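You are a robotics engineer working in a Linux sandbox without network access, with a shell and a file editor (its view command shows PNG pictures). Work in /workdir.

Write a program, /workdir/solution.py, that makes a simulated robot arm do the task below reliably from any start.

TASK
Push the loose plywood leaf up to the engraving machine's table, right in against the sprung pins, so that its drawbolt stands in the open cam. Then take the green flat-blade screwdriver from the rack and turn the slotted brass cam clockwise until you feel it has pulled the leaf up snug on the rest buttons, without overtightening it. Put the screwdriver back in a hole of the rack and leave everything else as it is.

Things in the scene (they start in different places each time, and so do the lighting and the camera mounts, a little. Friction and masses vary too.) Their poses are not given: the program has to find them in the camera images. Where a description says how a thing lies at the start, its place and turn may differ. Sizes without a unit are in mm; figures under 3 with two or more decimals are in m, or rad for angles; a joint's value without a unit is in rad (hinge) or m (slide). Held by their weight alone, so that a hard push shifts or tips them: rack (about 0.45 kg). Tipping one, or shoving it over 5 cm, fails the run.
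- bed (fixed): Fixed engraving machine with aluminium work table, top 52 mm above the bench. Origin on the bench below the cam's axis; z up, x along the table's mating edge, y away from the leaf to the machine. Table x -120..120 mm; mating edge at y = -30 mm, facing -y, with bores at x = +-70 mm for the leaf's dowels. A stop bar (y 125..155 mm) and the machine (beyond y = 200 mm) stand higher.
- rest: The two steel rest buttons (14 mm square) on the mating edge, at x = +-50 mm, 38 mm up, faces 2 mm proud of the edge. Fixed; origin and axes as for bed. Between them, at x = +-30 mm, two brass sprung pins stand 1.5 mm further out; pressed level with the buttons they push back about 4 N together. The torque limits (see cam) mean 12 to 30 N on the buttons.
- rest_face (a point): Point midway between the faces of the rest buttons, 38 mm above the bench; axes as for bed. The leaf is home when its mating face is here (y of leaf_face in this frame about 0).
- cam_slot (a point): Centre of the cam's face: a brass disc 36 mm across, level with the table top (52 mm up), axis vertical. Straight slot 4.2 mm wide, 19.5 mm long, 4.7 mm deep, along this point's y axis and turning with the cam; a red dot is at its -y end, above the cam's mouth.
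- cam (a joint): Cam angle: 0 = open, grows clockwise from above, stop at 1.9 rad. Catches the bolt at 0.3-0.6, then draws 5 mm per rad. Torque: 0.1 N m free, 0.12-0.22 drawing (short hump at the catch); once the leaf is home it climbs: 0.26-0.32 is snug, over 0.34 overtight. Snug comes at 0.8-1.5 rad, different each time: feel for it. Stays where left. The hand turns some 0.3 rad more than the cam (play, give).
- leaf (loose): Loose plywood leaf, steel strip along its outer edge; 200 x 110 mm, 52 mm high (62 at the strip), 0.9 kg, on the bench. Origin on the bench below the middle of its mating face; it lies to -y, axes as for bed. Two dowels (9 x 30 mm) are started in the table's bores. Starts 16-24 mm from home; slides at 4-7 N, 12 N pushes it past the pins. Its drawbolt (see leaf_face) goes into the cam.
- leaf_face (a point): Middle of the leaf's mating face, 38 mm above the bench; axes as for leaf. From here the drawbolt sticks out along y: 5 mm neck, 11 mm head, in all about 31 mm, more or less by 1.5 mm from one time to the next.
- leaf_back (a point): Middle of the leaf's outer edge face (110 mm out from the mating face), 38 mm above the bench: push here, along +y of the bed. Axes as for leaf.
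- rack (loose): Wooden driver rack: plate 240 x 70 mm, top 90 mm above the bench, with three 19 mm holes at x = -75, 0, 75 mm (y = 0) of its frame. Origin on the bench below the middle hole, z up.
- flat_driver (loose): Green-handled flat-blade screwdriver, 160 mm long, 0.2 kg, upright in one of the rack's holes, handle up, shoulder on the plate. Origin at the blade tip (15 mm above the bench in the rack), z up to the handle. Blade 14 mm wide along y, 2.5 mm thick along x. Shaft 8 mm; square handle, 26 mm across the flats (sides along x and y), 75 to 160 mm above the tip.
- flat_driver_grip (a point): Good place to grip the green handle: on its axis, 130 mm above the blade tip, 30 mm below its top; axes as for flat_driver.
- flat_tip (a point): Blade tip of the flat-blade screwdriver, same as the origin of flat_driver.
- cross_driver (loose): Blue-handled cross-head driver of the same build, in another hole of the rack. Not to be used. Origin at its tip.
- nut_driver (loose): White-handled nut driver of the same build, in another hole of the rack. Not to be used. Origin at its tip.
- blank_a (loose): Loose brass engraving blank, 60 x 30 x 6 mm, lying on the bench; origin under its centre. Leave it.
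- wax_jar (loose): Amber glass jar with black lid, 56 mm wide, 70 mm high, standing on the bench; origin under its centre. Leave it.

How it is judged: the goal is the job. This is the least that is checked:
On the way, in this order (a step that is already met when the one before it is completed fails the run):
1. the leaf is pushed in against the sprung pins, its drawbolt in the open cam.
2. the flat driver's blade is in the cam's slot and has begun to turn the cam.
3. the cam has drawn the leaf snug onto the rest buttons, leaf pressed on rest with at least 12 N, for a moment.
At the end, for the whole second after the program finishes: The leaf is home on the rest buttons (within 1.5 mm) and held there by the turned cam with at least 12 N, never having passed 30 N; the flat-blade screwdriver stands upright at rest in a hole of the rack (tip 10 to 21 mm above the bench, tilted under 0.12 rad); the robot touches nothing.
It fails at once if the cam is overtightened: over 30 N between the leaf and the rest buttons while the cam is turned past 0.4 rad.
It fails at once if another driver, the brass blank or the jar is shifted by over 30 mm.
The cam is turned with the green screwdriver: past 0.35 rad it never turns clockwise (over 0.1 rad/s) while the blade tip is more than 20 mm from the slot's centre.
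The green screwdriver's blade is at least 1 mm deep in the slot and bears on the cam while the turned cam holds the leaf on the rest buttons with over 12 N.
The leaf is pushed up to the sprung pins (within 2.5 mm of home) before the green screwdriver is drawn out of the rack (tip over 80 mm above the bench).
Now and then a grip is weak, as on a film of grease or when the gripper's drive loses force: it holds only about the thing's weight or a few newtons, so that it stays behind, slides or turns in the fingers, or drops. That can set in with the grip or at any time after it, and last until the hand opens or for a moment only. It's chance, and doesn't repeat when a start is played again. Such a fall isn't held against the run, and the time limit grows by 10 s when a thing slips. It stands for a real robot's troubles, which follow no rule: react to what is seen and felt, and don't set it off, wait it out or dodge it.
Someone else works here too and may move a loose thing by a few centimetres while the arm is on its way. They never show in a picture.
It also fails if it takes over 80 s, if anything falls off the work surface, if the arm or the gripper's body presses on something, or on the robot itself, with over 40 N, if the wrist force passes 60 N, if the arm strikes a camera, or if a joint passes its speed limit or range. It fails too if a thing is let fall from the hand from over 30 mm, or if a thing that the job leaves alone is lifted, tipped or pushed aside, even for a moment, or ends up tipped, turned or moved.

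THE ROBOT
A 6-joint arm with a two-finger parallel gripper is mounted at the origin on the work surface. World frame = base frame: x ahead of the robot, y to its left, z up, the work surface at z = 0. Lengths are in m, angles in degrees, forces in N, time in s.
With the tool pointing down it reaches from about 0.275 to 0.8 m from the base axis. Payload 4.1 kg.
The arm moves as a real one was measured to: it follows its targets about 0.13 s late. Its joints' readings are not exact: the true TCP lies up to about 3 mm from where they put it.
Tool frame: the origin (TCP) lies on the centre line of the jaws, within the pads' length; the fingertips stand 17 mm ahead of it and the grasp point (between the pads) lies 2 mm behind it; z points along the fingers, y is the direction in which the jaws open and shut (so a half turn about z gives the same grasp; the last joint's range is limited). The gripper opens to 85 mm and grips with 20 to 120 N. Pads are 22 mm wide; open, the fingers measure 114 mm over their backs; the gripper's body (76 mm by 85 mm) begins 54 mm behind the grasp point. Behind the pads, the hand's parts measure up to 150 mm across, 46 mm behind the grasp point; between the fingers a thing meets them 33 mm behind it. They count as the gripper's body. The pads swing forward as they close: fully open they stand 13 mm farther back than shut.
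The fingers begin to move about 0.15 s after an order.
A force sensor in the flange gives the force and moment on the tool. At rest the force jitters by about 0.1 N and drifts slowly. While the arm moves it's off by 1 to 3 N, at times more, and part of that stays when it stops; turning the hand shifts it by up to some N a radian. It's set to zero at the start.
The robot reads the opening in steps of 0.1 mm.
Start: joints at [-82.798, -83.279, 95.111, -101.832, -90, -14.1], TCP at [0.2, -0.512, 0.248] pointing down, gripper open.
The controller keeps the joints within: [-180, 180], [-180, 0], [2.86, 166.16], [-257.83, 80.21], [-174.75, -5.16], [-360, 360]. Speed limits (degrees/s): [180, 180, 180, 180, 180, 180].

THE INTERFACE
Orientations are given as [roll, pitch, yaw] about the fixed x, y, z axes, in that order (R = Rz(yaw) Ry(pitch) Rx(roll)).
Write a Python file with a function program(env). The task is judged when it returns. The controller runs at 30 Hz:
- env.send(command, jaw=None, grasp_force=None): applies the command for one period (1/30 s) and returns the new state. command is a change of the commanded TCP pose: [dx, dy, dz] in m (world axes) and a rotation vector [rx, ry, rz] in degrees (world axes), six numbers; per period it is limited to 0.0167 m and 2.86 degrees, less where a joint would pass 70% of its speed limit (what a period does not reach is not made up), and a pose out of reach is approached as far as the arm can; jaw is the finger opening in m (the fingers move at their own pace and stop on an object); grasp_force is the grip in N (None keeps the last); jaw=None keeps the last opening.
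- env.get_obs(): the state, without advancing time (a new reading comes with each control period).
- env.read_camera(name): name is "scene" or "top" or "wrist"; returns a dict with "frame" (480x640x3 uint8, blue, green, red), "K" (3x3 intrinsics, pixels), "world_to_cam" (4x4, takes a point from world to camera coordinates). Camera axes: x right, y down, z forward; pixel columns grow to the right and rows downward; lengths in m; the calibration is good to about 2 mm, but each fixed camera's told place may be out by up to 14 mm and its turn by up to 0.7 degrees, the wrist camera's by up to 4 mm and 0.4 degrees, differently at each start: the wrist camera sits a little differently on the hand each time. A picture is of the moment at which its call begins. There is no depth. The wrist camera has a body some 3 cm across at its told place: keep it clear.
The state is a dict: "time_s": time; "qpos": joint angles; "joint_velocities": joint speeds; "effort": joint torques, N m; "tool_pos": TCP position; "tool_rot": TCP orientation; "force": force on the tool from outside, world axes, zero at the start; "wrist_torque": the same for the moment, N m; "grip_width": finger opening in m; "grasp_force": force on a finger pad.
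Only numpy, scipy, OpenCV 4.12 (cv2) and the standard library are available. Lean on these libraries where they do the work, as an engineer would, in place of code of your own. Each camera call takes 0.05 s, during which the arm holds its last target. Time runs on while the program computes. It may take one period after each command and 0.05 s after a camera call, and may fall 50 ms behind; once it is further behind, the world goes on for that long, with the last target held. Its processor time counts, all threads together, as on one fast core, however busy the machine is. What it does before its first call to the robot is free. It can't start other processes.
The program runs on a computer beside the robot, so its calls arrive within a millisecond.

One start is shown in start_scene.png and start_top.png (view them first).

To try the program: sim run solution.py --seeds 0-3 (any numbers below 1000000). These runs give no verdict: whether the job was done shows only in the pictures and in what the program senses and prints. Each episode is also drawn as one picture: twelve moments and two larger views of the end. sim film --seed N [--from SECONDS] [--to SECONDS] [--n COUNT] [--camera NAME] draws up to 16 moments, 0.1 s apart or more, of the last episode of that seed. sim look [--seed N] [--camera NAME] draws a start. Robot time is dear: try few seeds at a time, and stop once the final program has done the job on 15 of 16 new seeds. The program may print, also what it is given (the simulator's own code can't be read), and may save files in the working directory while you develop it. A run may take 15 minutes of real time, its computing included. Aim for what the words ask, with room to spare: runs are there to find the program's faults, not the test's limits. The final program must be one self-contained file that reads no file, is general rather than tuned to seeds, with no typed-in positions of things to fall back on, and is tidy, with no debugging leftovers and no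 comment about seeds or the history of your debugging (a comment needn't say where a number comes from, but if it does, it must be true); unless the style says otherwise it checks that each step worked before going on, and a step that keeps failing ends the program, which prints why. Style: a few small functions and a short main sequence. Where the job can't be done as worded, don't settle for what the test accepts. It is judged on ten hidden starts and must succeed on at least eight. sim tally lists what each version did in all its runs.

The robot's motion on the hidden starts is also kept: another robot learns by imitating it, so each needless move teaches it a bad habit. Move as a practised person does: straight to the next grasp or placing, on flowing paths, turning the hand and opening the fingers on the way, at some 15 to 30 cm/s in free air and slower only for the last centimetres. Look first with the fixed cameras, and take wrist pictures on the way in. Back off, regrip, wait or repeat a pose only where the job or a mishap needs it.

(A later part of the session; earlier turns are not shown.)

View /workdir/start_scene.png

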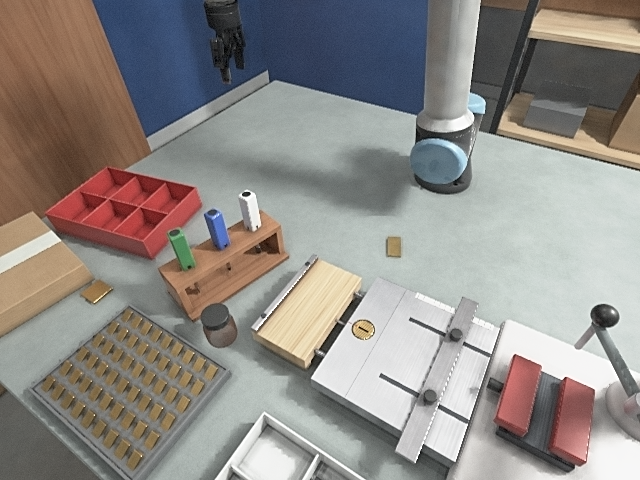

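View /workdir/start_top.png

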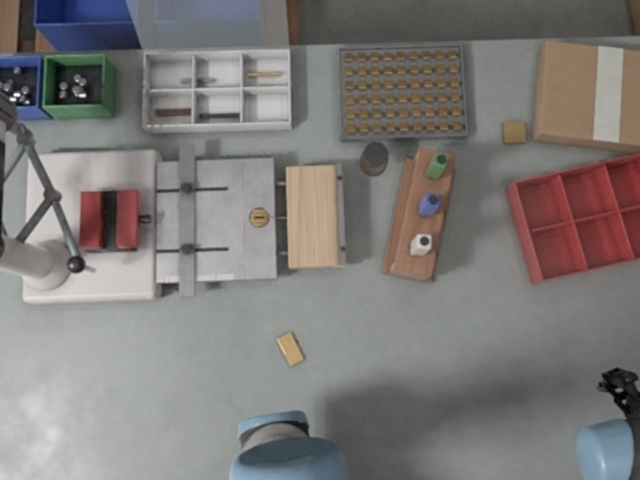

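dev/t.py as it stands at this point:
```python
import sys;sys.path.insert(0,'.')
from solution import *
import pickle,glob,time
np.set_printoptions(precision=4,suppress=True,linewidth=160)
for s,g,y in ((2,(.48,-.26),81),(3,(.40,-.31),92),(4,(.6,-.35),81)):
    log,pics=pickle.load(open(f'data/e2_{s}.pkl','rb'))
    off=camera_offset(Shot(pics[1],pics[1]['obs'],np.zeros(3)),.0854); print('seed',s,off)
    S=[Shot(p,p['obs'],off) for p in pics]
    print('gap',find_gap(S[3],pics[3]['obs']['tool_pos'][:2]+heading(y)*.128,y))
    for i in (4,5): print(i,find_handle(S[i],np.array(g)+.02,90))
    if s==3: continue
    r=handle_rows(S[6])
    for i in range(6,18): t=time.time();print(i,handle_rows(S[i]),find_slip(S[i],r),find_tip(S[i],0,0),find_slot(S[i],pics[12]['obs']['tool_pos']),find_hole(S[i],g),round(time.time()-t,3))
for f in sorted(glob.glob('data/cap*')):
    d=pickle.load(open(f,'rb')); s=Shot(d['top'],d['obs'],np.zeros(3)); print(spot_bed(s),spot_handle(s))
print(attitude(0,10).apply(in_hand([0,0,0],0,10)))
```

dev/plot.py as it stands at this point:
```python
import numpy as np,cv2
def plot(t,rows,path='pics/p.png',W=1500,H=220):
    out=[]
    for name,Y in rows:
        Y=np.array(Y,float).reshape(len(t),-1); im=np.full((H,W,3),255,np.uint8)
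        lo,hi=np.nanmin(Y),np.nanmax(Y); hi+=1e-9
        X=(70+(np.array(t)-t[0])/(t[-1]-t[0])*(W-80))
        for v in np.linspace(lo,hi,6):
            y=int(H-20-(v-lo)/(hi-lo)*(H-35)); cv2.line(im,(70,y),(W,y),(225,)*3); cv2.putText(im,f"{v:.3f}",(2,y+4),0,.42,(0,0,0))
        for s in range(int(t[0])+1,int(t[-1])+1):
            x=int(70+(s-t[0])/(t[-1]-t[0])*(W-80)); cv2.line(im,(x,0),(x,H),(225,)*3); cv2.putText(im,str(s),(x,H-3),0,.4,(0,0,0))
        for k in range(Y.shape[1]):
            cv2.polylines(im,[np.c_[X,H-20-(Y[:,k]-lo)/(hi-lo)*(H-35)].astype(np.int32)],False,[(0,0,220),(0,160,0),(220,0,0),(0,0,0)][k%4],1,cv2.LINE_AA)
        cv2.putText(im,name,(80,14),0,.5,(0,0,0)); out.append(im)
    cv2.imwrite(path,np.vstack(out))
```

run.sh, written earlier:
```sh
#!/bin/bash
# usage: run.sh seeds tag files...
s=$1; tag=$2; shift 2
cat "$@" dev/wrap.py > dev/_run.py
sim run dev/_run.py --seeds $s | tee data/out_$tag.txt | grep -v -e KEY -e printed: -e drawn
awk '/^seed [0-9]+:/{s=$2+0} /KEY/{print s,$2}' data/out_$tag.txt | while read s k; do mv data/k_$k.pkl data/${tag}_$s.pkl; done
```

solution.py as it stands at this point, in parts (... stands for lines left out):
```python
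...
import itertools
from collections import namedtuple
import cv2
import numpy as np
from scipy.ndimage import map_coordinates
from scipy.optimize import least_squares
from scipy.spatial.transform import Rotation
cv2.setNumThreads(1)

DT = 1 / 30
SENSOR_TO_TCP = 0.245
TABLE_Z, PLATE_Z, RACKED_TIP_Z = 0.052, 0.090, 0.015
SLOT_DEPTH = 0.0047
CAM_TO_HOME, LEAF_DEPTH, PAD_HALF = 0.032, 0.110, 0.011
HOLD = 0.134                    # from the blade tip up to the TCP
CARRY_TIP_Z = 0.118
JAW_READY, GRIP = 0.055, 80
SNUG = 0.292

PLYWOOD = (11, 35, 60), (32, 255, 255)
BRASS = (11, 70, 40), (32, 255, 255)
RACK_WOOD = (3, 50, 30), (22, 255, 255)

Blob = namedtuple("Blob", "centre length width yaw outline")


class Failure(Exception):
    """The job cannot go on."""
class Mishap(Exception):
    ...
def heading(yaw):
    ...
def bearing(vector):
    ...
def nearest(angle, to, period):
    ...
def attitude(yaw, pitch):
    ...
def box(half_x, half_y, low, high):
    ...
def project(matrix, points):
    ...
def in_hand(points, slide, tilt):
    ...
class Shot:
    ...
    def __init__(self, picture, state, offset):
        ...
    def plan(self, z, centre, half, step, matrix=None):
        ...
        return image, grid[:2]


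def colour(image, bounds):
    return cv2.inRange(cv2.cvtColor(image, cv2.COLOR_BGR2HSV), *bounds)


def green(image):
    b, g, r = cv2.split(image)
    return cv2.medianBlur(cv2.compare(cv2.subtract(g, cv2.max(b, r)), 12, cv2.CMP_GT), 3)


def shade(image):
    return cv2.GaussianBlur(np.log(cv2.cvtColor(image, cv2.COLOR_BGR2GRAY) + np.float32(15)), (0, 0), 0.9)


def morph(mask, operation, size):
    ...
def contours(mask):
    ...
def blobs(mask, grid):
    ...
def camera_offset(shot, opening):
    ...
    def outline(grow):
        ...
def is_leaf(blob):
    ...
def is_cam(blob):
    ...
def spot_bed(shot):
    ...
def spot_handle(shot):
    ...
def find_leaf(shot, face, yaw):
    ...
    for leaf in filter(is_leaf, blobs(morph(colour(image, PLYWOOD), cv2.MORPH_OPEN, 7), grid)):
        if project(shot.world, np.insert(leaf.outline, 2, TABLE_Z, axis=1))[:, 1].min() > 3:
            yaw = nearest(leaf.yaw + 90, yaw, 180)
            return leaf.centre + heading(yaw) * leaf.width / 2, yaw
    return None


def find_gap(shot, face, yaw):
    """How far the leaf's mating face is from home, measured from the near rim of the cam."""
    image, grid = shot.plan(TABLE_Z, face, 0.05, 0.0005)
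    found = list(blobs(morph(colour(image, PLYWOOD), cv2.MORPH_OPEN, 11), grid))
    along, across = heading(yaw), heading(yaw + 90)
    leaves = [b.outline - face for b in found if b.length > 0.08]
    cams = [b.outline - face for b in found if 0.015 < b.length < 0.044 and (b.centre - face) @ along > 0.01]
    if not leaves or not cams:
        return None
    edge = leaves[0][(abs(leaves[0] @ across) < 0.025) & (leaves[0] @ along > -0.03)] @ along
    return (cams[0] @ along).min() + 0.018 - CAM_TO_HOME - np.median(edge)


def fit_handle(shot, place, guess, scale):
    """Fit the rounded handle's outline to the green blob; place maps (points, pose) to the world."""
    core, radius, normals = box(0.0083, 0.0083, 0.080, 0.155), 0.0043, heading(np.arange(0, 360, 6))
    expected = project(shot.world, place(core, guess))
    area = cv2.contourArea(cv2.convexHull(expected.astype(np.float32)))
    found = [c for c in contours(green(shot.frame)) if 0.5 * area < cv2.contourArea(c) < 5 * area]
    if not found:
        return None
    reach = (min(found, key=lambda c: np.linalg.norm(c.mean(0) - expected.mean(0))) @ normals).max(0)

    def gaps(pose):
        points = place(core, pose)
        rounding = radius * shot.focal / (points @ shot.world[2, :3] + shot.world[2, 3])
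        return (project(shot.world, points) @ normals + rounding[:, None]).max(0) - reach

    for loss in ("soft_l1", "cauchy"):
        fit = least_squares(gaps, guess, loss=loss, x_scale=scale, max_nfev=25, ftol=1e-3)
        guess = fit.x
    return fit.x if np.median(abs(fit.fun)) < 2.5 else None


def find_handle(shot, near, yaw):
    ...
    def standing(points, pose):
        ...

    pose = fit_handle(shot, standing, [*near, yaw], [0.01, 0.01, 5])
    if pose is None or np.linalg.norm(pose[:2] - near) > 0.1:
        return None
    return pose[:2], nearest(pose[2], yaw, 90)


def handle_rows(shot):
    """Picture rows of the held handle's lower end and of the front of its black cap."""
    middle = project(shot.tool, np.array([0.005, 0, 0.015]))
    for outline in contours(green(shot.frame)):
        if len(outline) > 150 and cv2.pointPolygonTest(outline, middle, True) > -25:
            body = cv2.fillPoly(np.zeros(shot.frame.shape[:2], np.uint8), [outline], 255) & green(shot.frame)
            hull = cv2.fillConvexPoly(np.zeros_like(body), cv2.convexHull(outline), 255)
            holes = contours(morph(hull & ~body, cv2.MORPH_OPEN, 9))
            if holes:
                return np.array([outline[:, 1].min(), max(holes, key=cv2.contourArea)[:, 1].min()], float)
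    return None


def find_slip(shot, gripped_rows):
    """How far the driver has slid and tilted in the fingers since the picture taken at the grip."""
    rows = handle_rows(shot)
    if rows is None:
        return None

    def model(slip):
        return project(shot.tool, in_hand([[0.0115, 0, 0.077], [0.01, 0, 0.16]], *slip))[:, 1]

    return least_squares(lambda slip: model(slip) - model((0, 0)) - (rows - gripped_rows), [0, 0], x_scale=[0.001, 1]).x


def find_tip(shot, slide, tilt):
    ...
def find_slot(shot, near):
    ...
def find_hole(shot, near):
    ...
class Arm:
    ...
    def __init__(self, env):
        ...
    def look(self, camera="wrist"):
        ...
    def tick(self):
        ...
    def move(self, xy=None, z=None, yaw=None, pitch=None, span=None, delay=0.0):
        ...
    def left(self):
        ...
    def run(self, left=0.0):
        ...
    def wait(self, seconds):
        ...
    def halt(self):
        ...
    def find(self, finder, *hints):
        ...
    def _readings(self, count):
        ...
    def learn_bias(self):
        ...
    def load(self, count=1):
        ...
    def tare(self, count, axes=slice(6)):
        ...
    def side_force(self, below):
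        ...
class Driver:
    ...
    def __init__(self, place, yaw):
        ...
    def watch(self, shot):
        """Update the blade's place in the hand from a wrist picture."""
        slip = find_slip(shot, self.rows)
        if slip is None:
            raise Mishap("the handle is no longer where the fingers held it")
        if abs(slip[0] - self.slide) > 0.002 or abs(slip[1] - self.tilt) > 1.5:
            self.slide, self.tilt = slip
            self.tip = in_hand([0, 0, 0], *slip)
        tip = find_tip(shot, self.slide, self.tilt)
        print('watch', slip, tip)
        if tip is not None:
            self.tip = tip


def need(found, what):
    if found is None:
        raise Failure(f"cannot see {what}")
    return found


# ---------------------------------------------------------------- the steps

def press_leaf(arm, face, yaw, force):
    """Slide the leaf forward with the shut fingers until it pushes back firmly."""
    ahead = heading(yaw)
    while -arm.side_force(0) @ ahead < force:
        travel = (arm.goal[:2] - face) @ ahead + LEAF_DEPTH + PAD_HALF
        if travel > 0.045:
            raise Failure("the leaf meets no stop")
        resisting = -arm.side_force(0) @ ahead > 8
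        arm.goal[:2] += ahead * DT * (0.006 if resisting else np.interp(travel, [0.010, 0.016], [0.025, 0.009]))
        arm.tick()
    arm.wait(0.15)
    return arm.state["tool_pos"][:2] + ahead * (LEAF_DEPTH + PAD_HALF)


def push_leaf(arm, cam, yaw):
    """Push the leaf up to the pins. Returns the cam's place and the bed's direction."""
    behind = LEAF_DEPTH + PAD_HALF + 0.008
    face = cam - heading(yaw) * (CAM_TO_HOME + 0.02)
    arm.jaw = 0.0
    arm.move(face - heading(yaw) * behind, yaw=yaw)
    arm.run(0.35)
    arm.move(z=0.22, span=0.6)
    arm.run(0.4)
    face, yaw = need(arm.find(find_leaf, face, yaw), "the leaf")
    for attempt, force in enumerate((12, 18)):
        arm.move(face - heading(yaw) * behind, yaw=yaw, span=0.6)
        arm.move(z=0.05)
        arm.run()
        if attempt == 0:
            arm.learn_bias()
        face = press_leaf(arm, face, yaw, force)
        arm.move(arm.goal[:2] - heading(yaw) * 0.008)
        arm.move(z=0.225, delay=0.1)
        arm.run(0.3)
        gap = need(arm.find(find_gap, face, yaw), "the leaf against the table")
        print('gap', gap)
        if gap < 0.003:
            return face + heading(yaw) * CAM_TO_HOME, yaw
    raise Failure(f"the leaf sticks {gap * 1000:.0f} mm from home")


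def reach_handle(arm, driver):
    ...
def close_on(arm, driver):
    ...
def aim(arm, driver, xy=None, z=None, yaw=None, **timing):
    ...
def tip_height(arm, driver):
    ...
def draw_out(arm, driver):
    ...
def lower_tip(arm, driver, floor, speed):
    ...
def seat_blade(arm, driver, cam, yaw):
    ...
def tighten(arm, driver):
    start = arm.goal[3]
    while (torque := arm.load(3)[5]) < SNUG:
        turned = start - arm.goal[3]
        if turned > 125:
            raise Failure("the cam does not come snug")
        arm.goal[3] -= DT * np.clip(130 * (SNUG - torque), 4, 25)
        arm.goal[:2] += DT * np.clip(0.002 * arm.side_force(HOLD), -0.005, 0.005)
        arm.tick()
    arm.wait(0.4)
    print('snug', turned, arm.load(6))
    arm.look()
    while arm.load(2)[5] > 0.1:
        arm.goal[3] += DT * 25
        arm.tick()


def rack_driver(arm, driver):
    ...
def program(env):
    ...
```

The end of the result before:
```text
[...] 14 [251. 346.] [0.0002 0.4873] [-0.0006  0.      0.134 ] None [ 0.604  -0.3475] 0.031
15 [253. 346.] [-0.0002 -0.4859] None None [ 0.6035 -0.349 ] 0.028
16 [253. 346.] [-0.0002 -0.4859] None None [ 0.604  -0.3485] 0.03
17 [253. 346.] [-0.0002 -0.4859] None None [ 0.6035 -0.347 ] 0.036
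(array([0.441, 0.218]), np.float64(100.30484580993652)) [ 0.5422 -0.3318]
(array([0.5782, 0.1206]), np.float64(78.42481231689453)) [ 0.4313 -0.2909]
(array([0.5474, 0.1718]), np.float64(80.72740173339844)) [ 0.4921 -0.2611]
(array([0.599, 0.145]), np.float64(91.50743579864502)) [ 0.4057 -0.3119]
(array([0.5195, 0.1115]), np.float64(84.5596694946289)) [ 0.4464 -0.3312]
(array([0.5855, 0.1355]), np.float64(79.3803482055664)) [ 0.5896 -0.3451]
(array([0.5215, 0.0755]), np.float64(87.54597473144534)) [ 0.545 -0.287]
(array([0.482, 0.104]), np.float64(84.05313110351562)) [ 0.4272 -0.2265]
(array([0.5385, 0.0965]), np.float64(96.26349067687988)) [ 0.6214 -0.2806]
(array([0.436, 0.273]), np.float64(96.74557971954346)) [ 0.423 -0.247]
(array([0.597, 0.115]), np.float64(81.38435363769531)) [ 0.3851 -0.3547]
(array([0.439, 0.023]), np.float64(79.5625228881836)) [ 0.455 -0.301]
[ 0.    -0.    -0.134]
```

```bash
cd /workdir; cat > dev/t.py <<'E'
import sys;sys.path.insert(0,'.')
from solution import *
import pickle,glob,time
ims=[]
for s,g,y in ((2,(.48,-.26),81),(3,(.40,-.31),92),(4,(.6,-.35),81)):
    log,pics=pickle.load(open(f'data/e2_{s}.pkl','rb'))
    off=camera_offset(Shot(pics[1],pics[1]['obs'],np.zeros(3)),.0854)
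    im,grid=Shot(pics[3],pics[3]['obs'],off).plan(TABLE_Z,pics[3]['obs']['tool_pos'][:2]+heading(y)*.128,.05,.0005)
    print(pics[3]['obs']['tool_pos'])
    ims.append(np.vstack([im,cv2.cvtColor(colour(im,PLYWOOD),8)]))
cv2.imwrite('pics/a.png',cv2.resize(np.hstack(ims),None,fx=2.5,fy=2.5))
E
python3 dev/t.py
```

View /workdir/pics/a.png

```text
[0.5073335  0.01037783 0.14972067]
[ 0.60023241 -0.00343575  0.1497464 ]
[ 0.56692962 -0.02011158  0.14974418]
```

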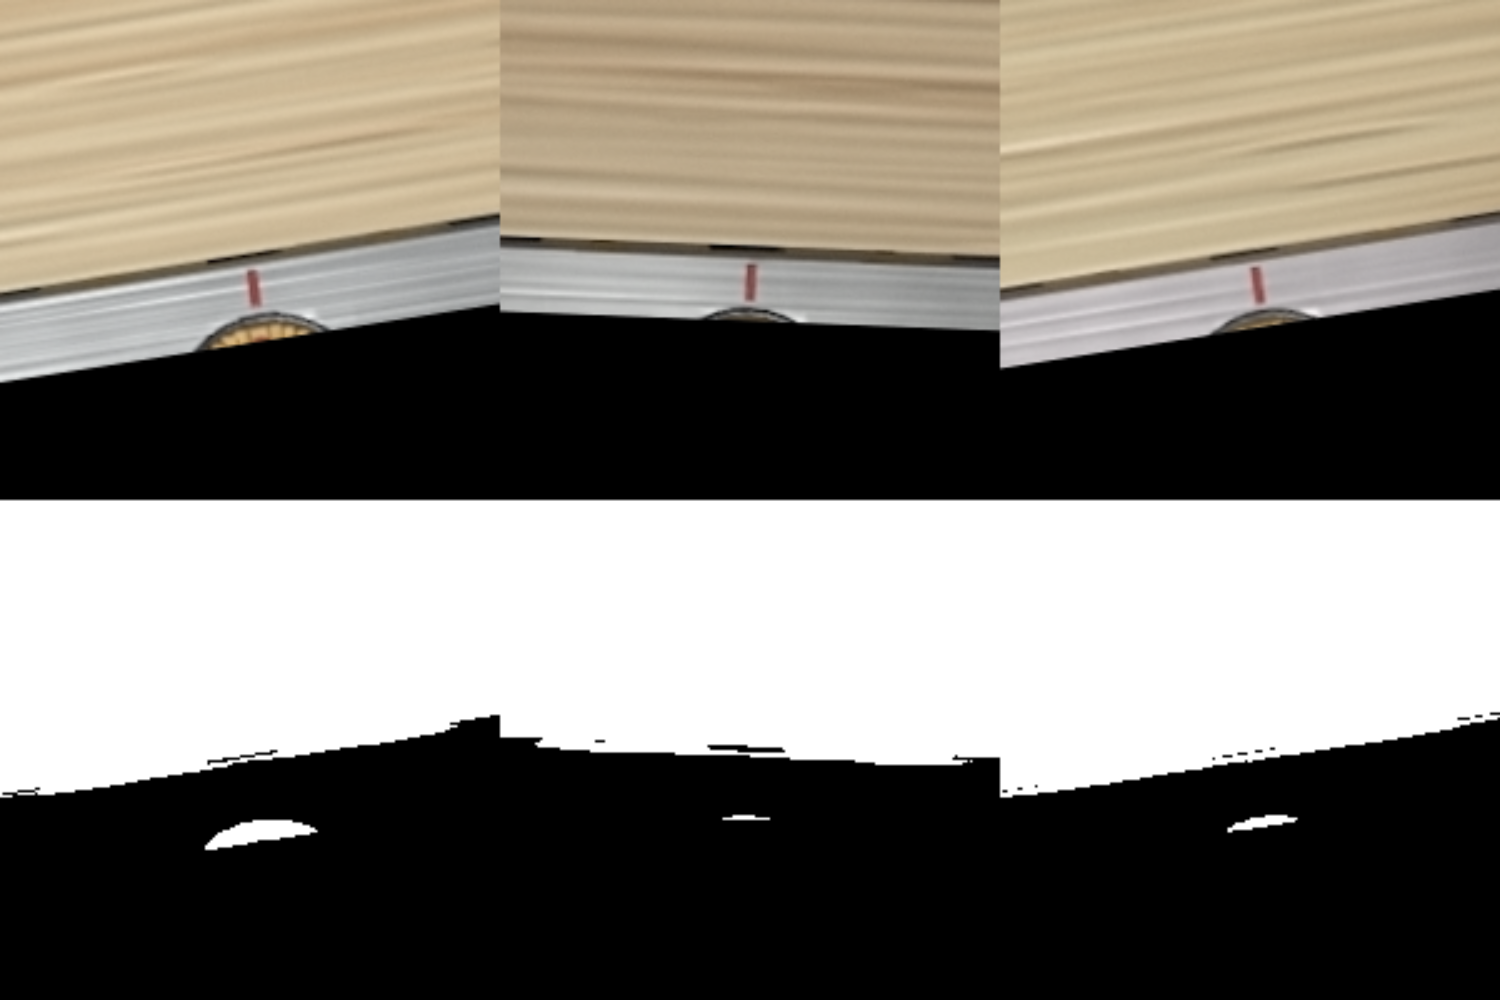

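```bash
cd /workdir; python3 - <<'E'
s=open('solution.py').read()
a=s.index('def find_gap'); b=s.index('def fit_handle')
s=s[:a]+'''def find_gap(shot, face, yaw):
    """How far the leaf's mating face is from home, measured from the table's red index mark."""
    image, grid = shot.plan(TABLE_Z, face, 0.04, 0.0004)
    marks = [b.centre for b in blobs(colour(image, RED), grid) if 0.005 < b.length < 0.011 and b.width < 0.004]
    if not marks:
        return None
    back = np.arange(0.002, 0.035, 0.0002)
    points = marks[0] + np.linspace(-0.02, 0.02, 21)[:, None, None] * heading(yaw + 90) - back[:, None] * heading(yaw)
    u, v = np.moveaxis((points - grid[:, 2]) / grid[0, 0], -1, 0)
    wood = map_coordinates(image[..., 2] * (colour(image, PLYWOOD) > 0), [v, u], order=1, mode="nearest").mean(0)
    return back[np.argmax(wood > 0.75 * wood.max())] - MARK_TO_HOME


'''+s[b:]
s=s.replace('RACK_WOOD = (','RED = (0, 70, 60), (8, 255, 255)\nRACK_WOOD = (').replace('HOLD = 0.134 ','MARK_TO_HOME = 0.007\nHOLD = 0.134 ')
s=s.replace("blobs(colour(image, RED), grid)","blobs(excess(image, 2, 35), grid)").replace('RED = (0, 70, 60), (8, 255, 255)\n','')
s=s.replace('''def green(image):
    b, g, r = cv2.split(image)
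    return cv2.medianBlur(cv2.compare(cv2.subtract(g, cv2.max(b, r)), 12, cv2.CMP_GT), 3)
''','''def excess(image, channel, margin):
    """Where one colour channel stands above both the others."""
    others = list(cv2.split(image))
    chosen = others.pop(channel)
    return cv2.medianBlur(cv2.compare(cv2.subtract(chosen, cv2.max(*others)), margin, cv2.CMP_GT), 3)


def green(image):
    return excess(image, 1, 12)
''').replace("self.tilt) > 1.5","self.tilt) > 2.5")
open('solution.py','w').write(s)
E
cat > dev/t.py <<'E'
import sys;sys.path.insert(0,'.')
from solution import *
import pickle,glob,time
for s,g,y in ((2,(.48,-.26),81),(3,(.40,-.31),92),(4,(.6,-.35),81)):
    log,pics=pickle.load(open(f'data/e2_{s}.pkl','rb'))
    off=camera_offset(Shot(pics[1],pics[1]['obs'],np.zeros(3)),.0854)
    print(find_gap(Shot(pics[3],pics[3]['obs'],off),pics[3]['obs']['tool_pos'][:2]+heading(y)*.128,y))
for f,c,y in zip(sorted(glob.glob('data/s1*')),((.457,.151),(.556,.074)),(101,79.5)):
    log,pics=pickle.load(open(f,'rb')); P={p['tag']:p for p in pics}
    off=camera_offset(Shot(P['start'],P['start']['obs'],np.zeros(3)),.0854)
    print(find_gap(Shot(P['hi'],P['hi']['obs'],off),np.array(c),y))
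E
python3 dev/t.py; dev/run.sh 2-4 a solution.py
```

```text
0.010200000000000008
None
0.0006000000000000024
-0.005
None
seed 2: ran (28.57 s)
  peaks (forces smoothed over 0.04 s; joint_speed as a share of its limit): {'wrist_N': 35.7, 'joint_speed': 0.36}
    gap 0.02100000000000001
    gap -0.005
    handle (array([ 0.4789, -0.2624]), np.float64(101.25280423434248))
    handle (array([ 0.4783, -0.2618]), np.float64(101.67702720502518))
    watch [0.0002 0.488 ] [0.0002 0.0002 0.134 ]
    watch [0.0002 0.488 ] [-0.      0.0004  0.134 ]
    watch [0.0002 0.488 ] [0.0004 0.0002 0.134 ]
    slot [0.5326 0.17  ] 79.95715 81.5014419555664
    touch True 0.04738000077941151
    snug 80.06281266201565 [ 0.2998  0.7964  1.8617  0.0002 -0.0225  0.3018]
    watch [0. 0.] None
    watch [0.0002 0.488 ] None
    hole [ 0.4788 -0.2628]
    False
    True 0.015134760374141187
    (array([ 0.4789, -0.2625]), np.float64(8.111558170785315))
seed 3: ran (8.85 s)
  peaks (forces smoothed over 0.04 s; joint_speed as a share of its limit): {'wrist_N': 16.52, 'joint_speed': 0.24}
    Traceback (most recent call last):
      File "/workdir/dev/_run.py", line 627, in program
        try: _program(e)
             ~~~~~~~~^^^
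      File "/workdir/dev/_run.py", line 605, in program
        cam, yaw = push_leaf(arm, cam, yaw)
                   ~~~~~~~~~^^^^^^^^^^^^^^^
      File "/workdir/dev/_run.py", line 457, in push_leaf
        gap = need(arm.find(find_gap, face, yaw), "the leaf against the table")
      File "/workdir/dev/_run.py", line 417, in need
        raise Failure(f"cannot see {what}")
    program.Failure: cannot see the leaf against the table
seed 4: ran (20.78 s)
  peaks (forces smoothed over 0.04 s; joint_speed as a share of its limit): {'wrist_N': 17.18, 'joint_speed': 0.41}
    Traceback (most recent call last):
      File "/workdir/dev/_run.py", line 627, in program
        try: _program(e)
             ~~~~~~~~^^^
      File "/workdir/dev/_run.py", line 612, in program
        rack_driver(arm, driver)
        ~~~~~~~~~~~^^^^^^^^^^^^^
      File "/workdir/dev/_run.py", line 576, in rack_driver
        draw_out(arm, driver)
        ~~~~~~~~^^^^^^^^^^^^^
      File "/workdir/dev/_run.py", line 522, in draw_out
        driver.watch(arm.look())
        ~~~~~~~~~~~~^^^^^^^^^^^^
      File "/workdir/dev/_run.py", line 405, in watch
        raise Mishap("the handle is no longer where the fingers held it")
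    program.Mishap: the handle is no longer where the fingers held it
    gap 0.0004000000000000019
    handle (array([ 0.6042, -0.3492]), np.float64(113.21182803848131))
    handle (array([ 0.6037, -0.3496]), np.float64(111.67208335489812))
    watch [0.0002 0.4873] [-0.     -0.0006  0.134 ]
    watch [0.0008 0.7917] None
    watch [0.0002 0.4873] None
    slot [0.5934 0.1382] 78.38653 81.11934661865234
    touch True 0.047092546470939106
    snug 75.37834786123418 [ 0.5076  0.0685  1.1898 -0.018  -0.0211  0.3103]
3 run
```

```bash
cd /workdir; cat > dev/t.py <<'E'
import sys;sys.path.insert(0,'.');sys.path.insert(0,'dev')
from solution import *
from plot import plot
import pickle,glob,time
ims=[];rows=[]
for s,y in ((2,81),(3,92),(4,81)):
    log,pics=pickle.load(open(f'data/a_{s}.pkl','rb'))
    off=camera_offset(Shot(pics[0],pics[0]['obs'],np.zeros(3)),.0854)
    im,grid=Shot(pics[3],pics[3]['obs'],off).plan(TABLE_Z,pics[3]['obs']['tool_pos'][:2]+heading(y)*.128,.04,.0004)
    ims.append(np.vstack([im,cv2.cvtColor(excess(im,2,35),8)]))
    print(cv2.cvtColor(im,cv2.COLOR_BGR2HSV).reshape(-1,3)[np.argsort((im[...,2].astype(int)-im[...,1]).ravel())[-40::10]], cv2.cvtColor(im,cv2.COLOR_BGR2HSV)[20,20])
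    if s!=3:
        g=lambda k:np.array([l[k] for l in log]); t=g('time_s'); m=(t>(17 if s==2 else 12.5))&(t<(25 if s==2 else 21))
        plot(t[m],[('Tz',g('wrist_torque')[m,2]),('Txy',g('wrist_torque')[m,:2]),('Fz',g('force')[m,2]),('yaw',g('tool_rot')[m,2]),('w',g('grip_width')[m]),('gf',g('grasp_force')[m])],f'pics/p{s}.png',W=950,H=200)
cv2.imwrite('pics/p.png',np.hstack([cv2.imread(f'pics/p{s}.png') for s in (2,4)]))
cv2.imwrite('pics/a.png',np.vstack([cv2.resize(np.hstack(ims),(1920,1280)),np.hstack([p['frame'] for p in pics[-5:-2]])]))
E
python3 dev/t.py
```

View /workdir/pics/a.png

View /workdir/pics/p.png

```text
[[  9 149 147]
 [  7 144 151]
 [  6 137 156]
 [  5 137 158]] [ 19  68 203]
[[  6 135 142]
 [  5 135 145]
 [  4 130 149]
 [  4 133 150]] [ 18  70 187]
[[  6 127 156]
 [  6 127 162]
 [  4 124 164]
 [  4 126 168]] [ 20  66 204]
```

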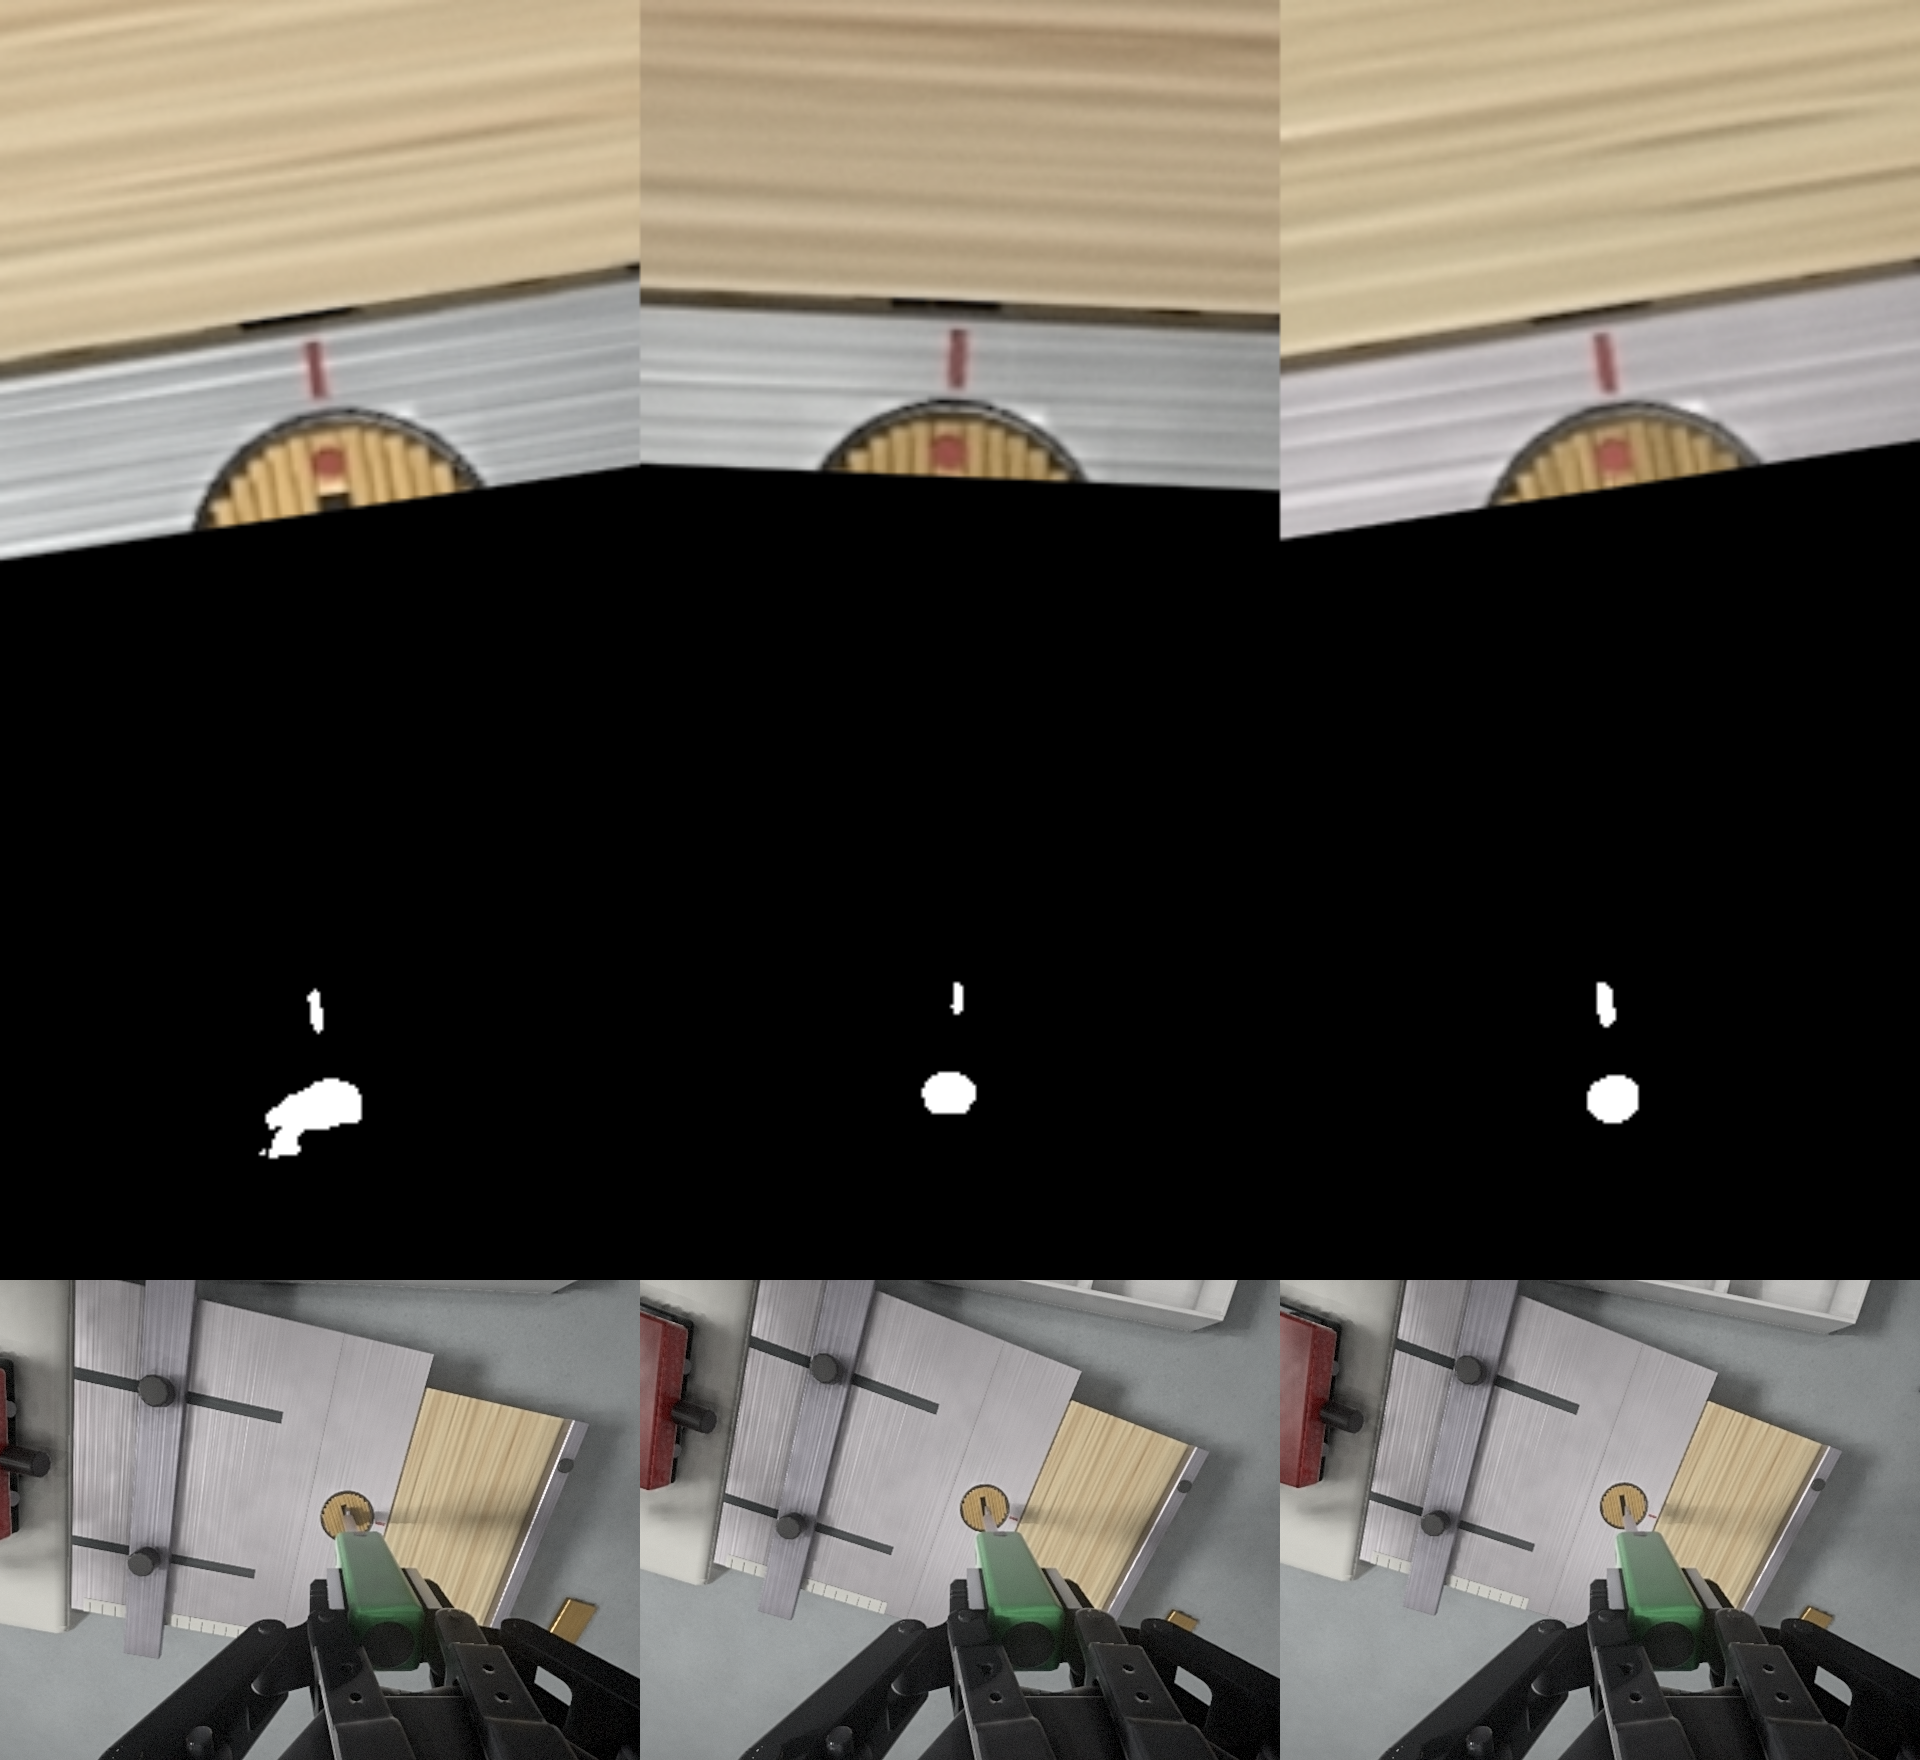

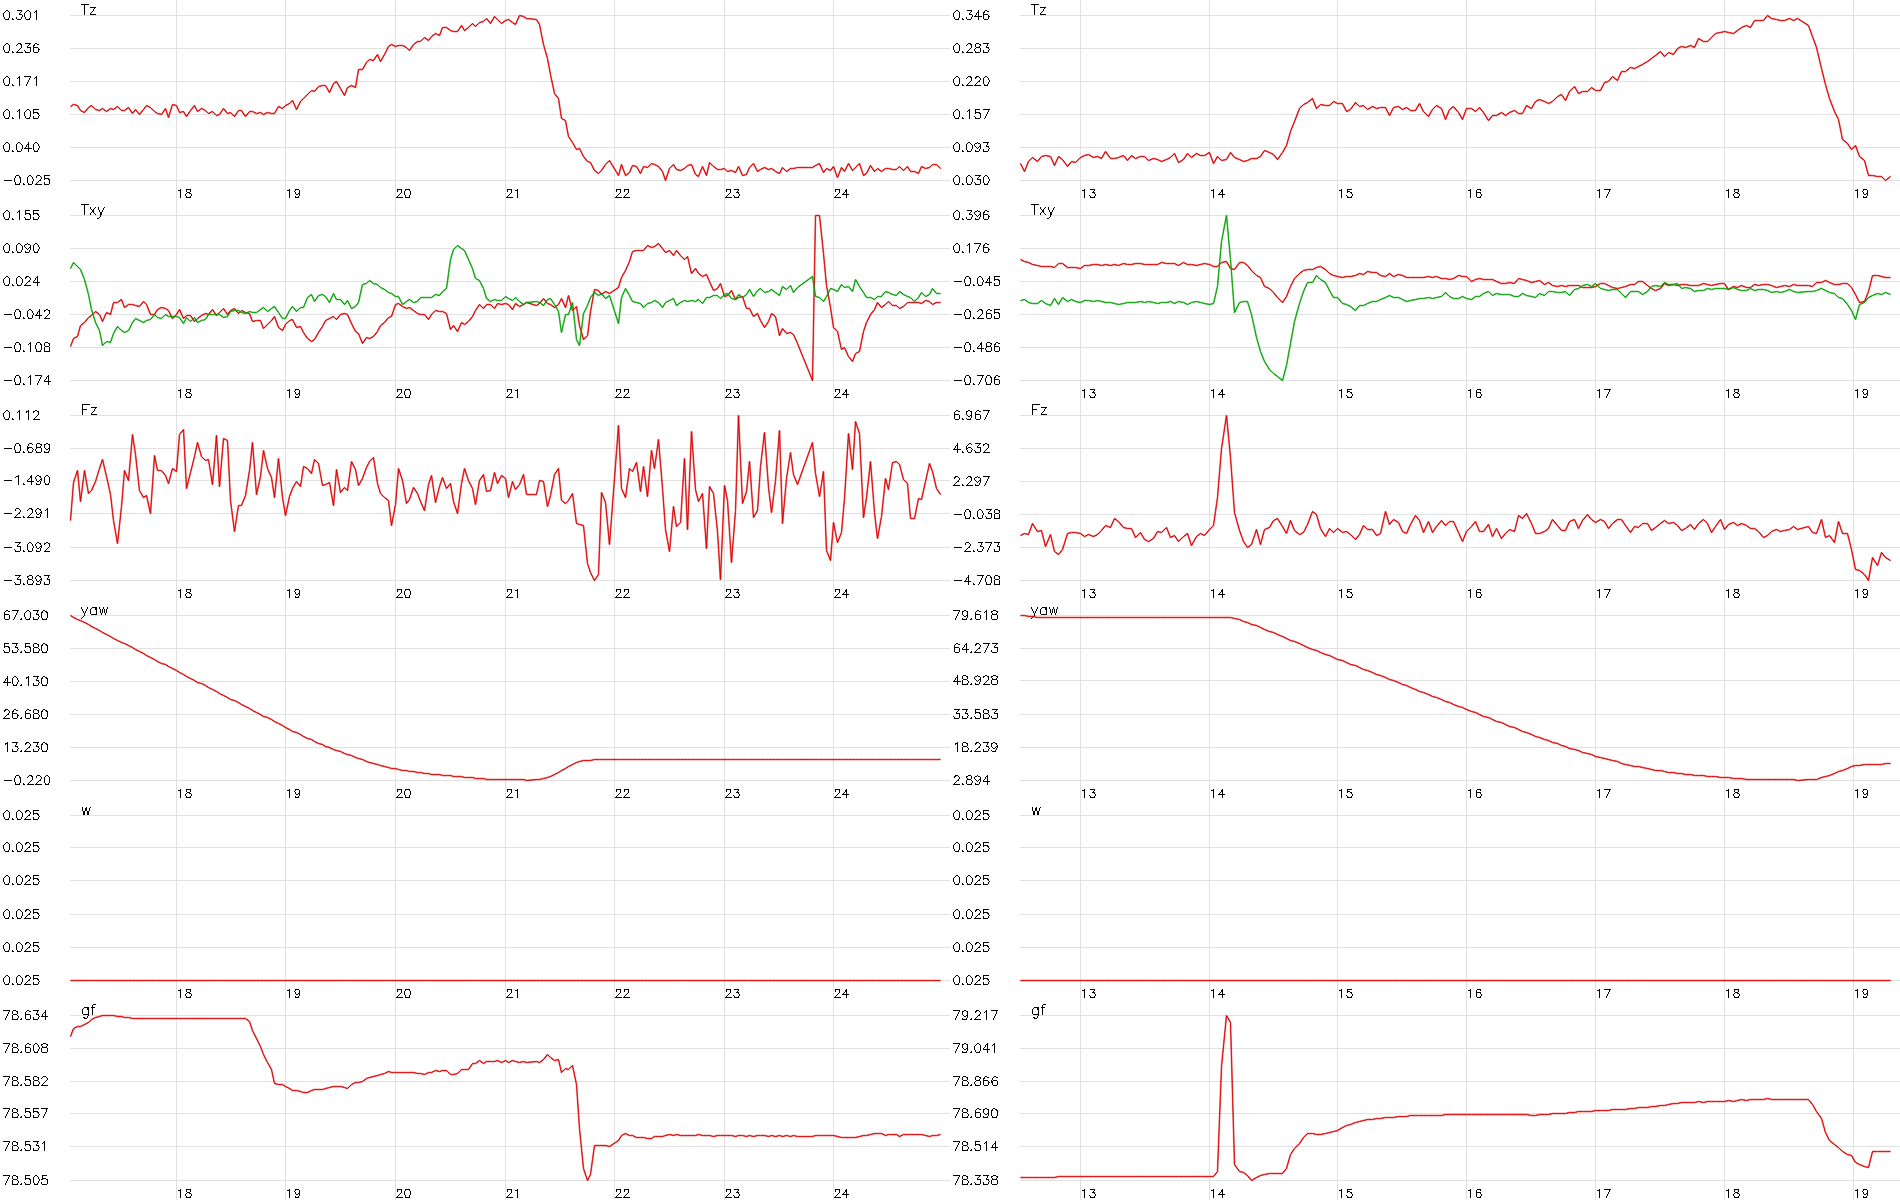

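```bash
cd /workdir; python3 - <<'E'
s=open('solution.py').read()
a=s.index('def find_gap'); b=s.index('def fit_handle')
s=s[:a]+'''def find_gap(shot, face, yaw):
    """How far the leaf's mating face is from home, measured from the red dot on the open cam."""
    image, grid = shot.plan(TABLE_Z, face, 0.045, 0.0004)
    red = morph(colour(image, RED), cv2.MORPH_OPEN, 5)
    dots = [b.centre for b in blobs(red, grid) if 0.003 < b.width and b.length < 0.0075]
    if len(dots) != 1:
        return None
    back = np.arange(0.012, 0.045, 0.0002)
    points = dots[0] + np.linspace(-0.02, 0.02, 21)[:, None, None] * heading(yaw + 90) - back[:, None] * heading(yaw)
    u, v = np.moveaxis((points - grid[:, 2]) / grid[0, 0], -1, 0)
    wood = map_coordinates(image[..., 2] * (colour(image, PLYWOOD) > 0), [v, u], order=1, mode="nearest").mean(0)
    return back[np.argmax(wood > 0.75 * wood.max())] - DOT_TO_HOME


'''+s[b:]
s=s.replace('MARK_TO_HOME = 0.007','DOT_TO_HOME = 0.0185').replace('RACK_WOOD = (','RED = (0, 85, 50), (11, 255, 255)\nRACK_WOOD = (')
a=s.index('def excess'); b=s.index('def shade')
s=s[:a]+'''def green(image):
    b, g, r = cv2.split(image)
    return cv2.medianBlur(cv2.compare(cv2.subtract(g, cv2.max(b, r)), 12, cv2.CMP_GT), 3)


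'''+s[b:]
a=s.index('def handle_rows'); b=s.index('def find_slip')
s=s[:a]+'''def handle_rows(shot):
    """Picture rows of the held handle's lower end and of the front of its black cap."""
    mask = morph(green(shot.frame), cv2.MORPH_CLOSE, 5)
    low, cap = project(shot.tool, in_hand([[0, 0, 0.075], [0, 0, 0.16]], 0, 0))
    for outline in contours(mask):
        if len(outline) > 120 and cv2.pointPolygonTest(outline, (3 * low + cap) / 4, True) > -20:
            top = outline[:, 1].min()
            rows = np.arange(top + 25, mask.shape[0])
            columns = (low[0] + (rows - low[1]) * (cap[0] - low[0]) / (cap[1] - low[1])).astype(int)
            return np.array([top, rows[np.argmin(mask[rows, columns])]], float)
    return None


'''+s[b:]
s=s.replace("SNUG = 0.292","SNUG = 0.284").replace("np.clip(130 * (SNUG - torque), 4, 25)","np.clip(170 * (SNUG - torque), 4, 35)").replace("arm.load(2)[5] > 0.1:","arm.load(2)[5] > 0.07:")
s=s.replace("def press_leaf(arm, face, yaw, force):","def press_leaf(arm, face, yaw, force, brisk):").replace("np.interp(travel, [0.010, 0.016], [0.025, 0.009])","np.interp(travel, [brisk, brisk + 0.006], [0.025, 0.009])")
s=s.replace("for attempt, force in enumerate((12, 18)):","for attempt, (force, brisk) in enumerate(((12, 0.008), (18, -0.012))):").replace("yaw, force)\n","yaw, force, brisk)\n")
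open('solution.py','w').write(s)
E
cat > dev/t.py <<'E'
import sys;sys.path.insert(0,'.')
from solution import *
import pickle,glob,time
np.set_printoptions(precision=4,suppress=True,linewidth=160)
for t,s,y in (('a',2,81),('a',3,92),('a',4,81),('e2',2,81),('e2',4,81)):
    log,pics=pickle.load(open(f'data/{t}_{s}.pkl','rb'))
    i0=int(t=='e2')
    off=camera_offset(Shot(pics[i0],pics[i0]['obs'],np.zeros(3)),.0854)
    print(find_gap(Shot(pics[3],pics[3]['obs'],off),pics[3]['obs']['tool_pos'][:2]+heading(y)*.128,y))
    print(*[handle_rows(Shot(p,p['obs'],off)) for p in pics if p['tag']=='wrist' and .02<p['obs']['grip_width']<.03])
E
python3 dev/t.py
```

```text
None
[260. 359.] [259. 359.] [259. 359.] [259. 359.] [261. 358.] [260. 359.] [259. 359.] [259. 359.]
0.00070000000000002

0.0005000000000000178
[252. 345.] [251. 345.] [250. 345.] [251. 345.] [254. 343.] [253. 344.] [253. 344.]
None
[260. 361.] [260. 361.] [259. 361.] [259. 361.] [260. 361.] [260. 361.] [259. 361.] [259. 361.] [259. 361.] [261. 361.] [261. 361.] [262. 361.] [262. 361.]
None
[252. 347.] [252. 347.] [250. 347.] [250. 346.] [252. 346.] [252. 346.] [251. 346.] [251. 346.] [251. 347.] [253. 347.] [253. 347.] [253. 346.] [253. 346.]
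```

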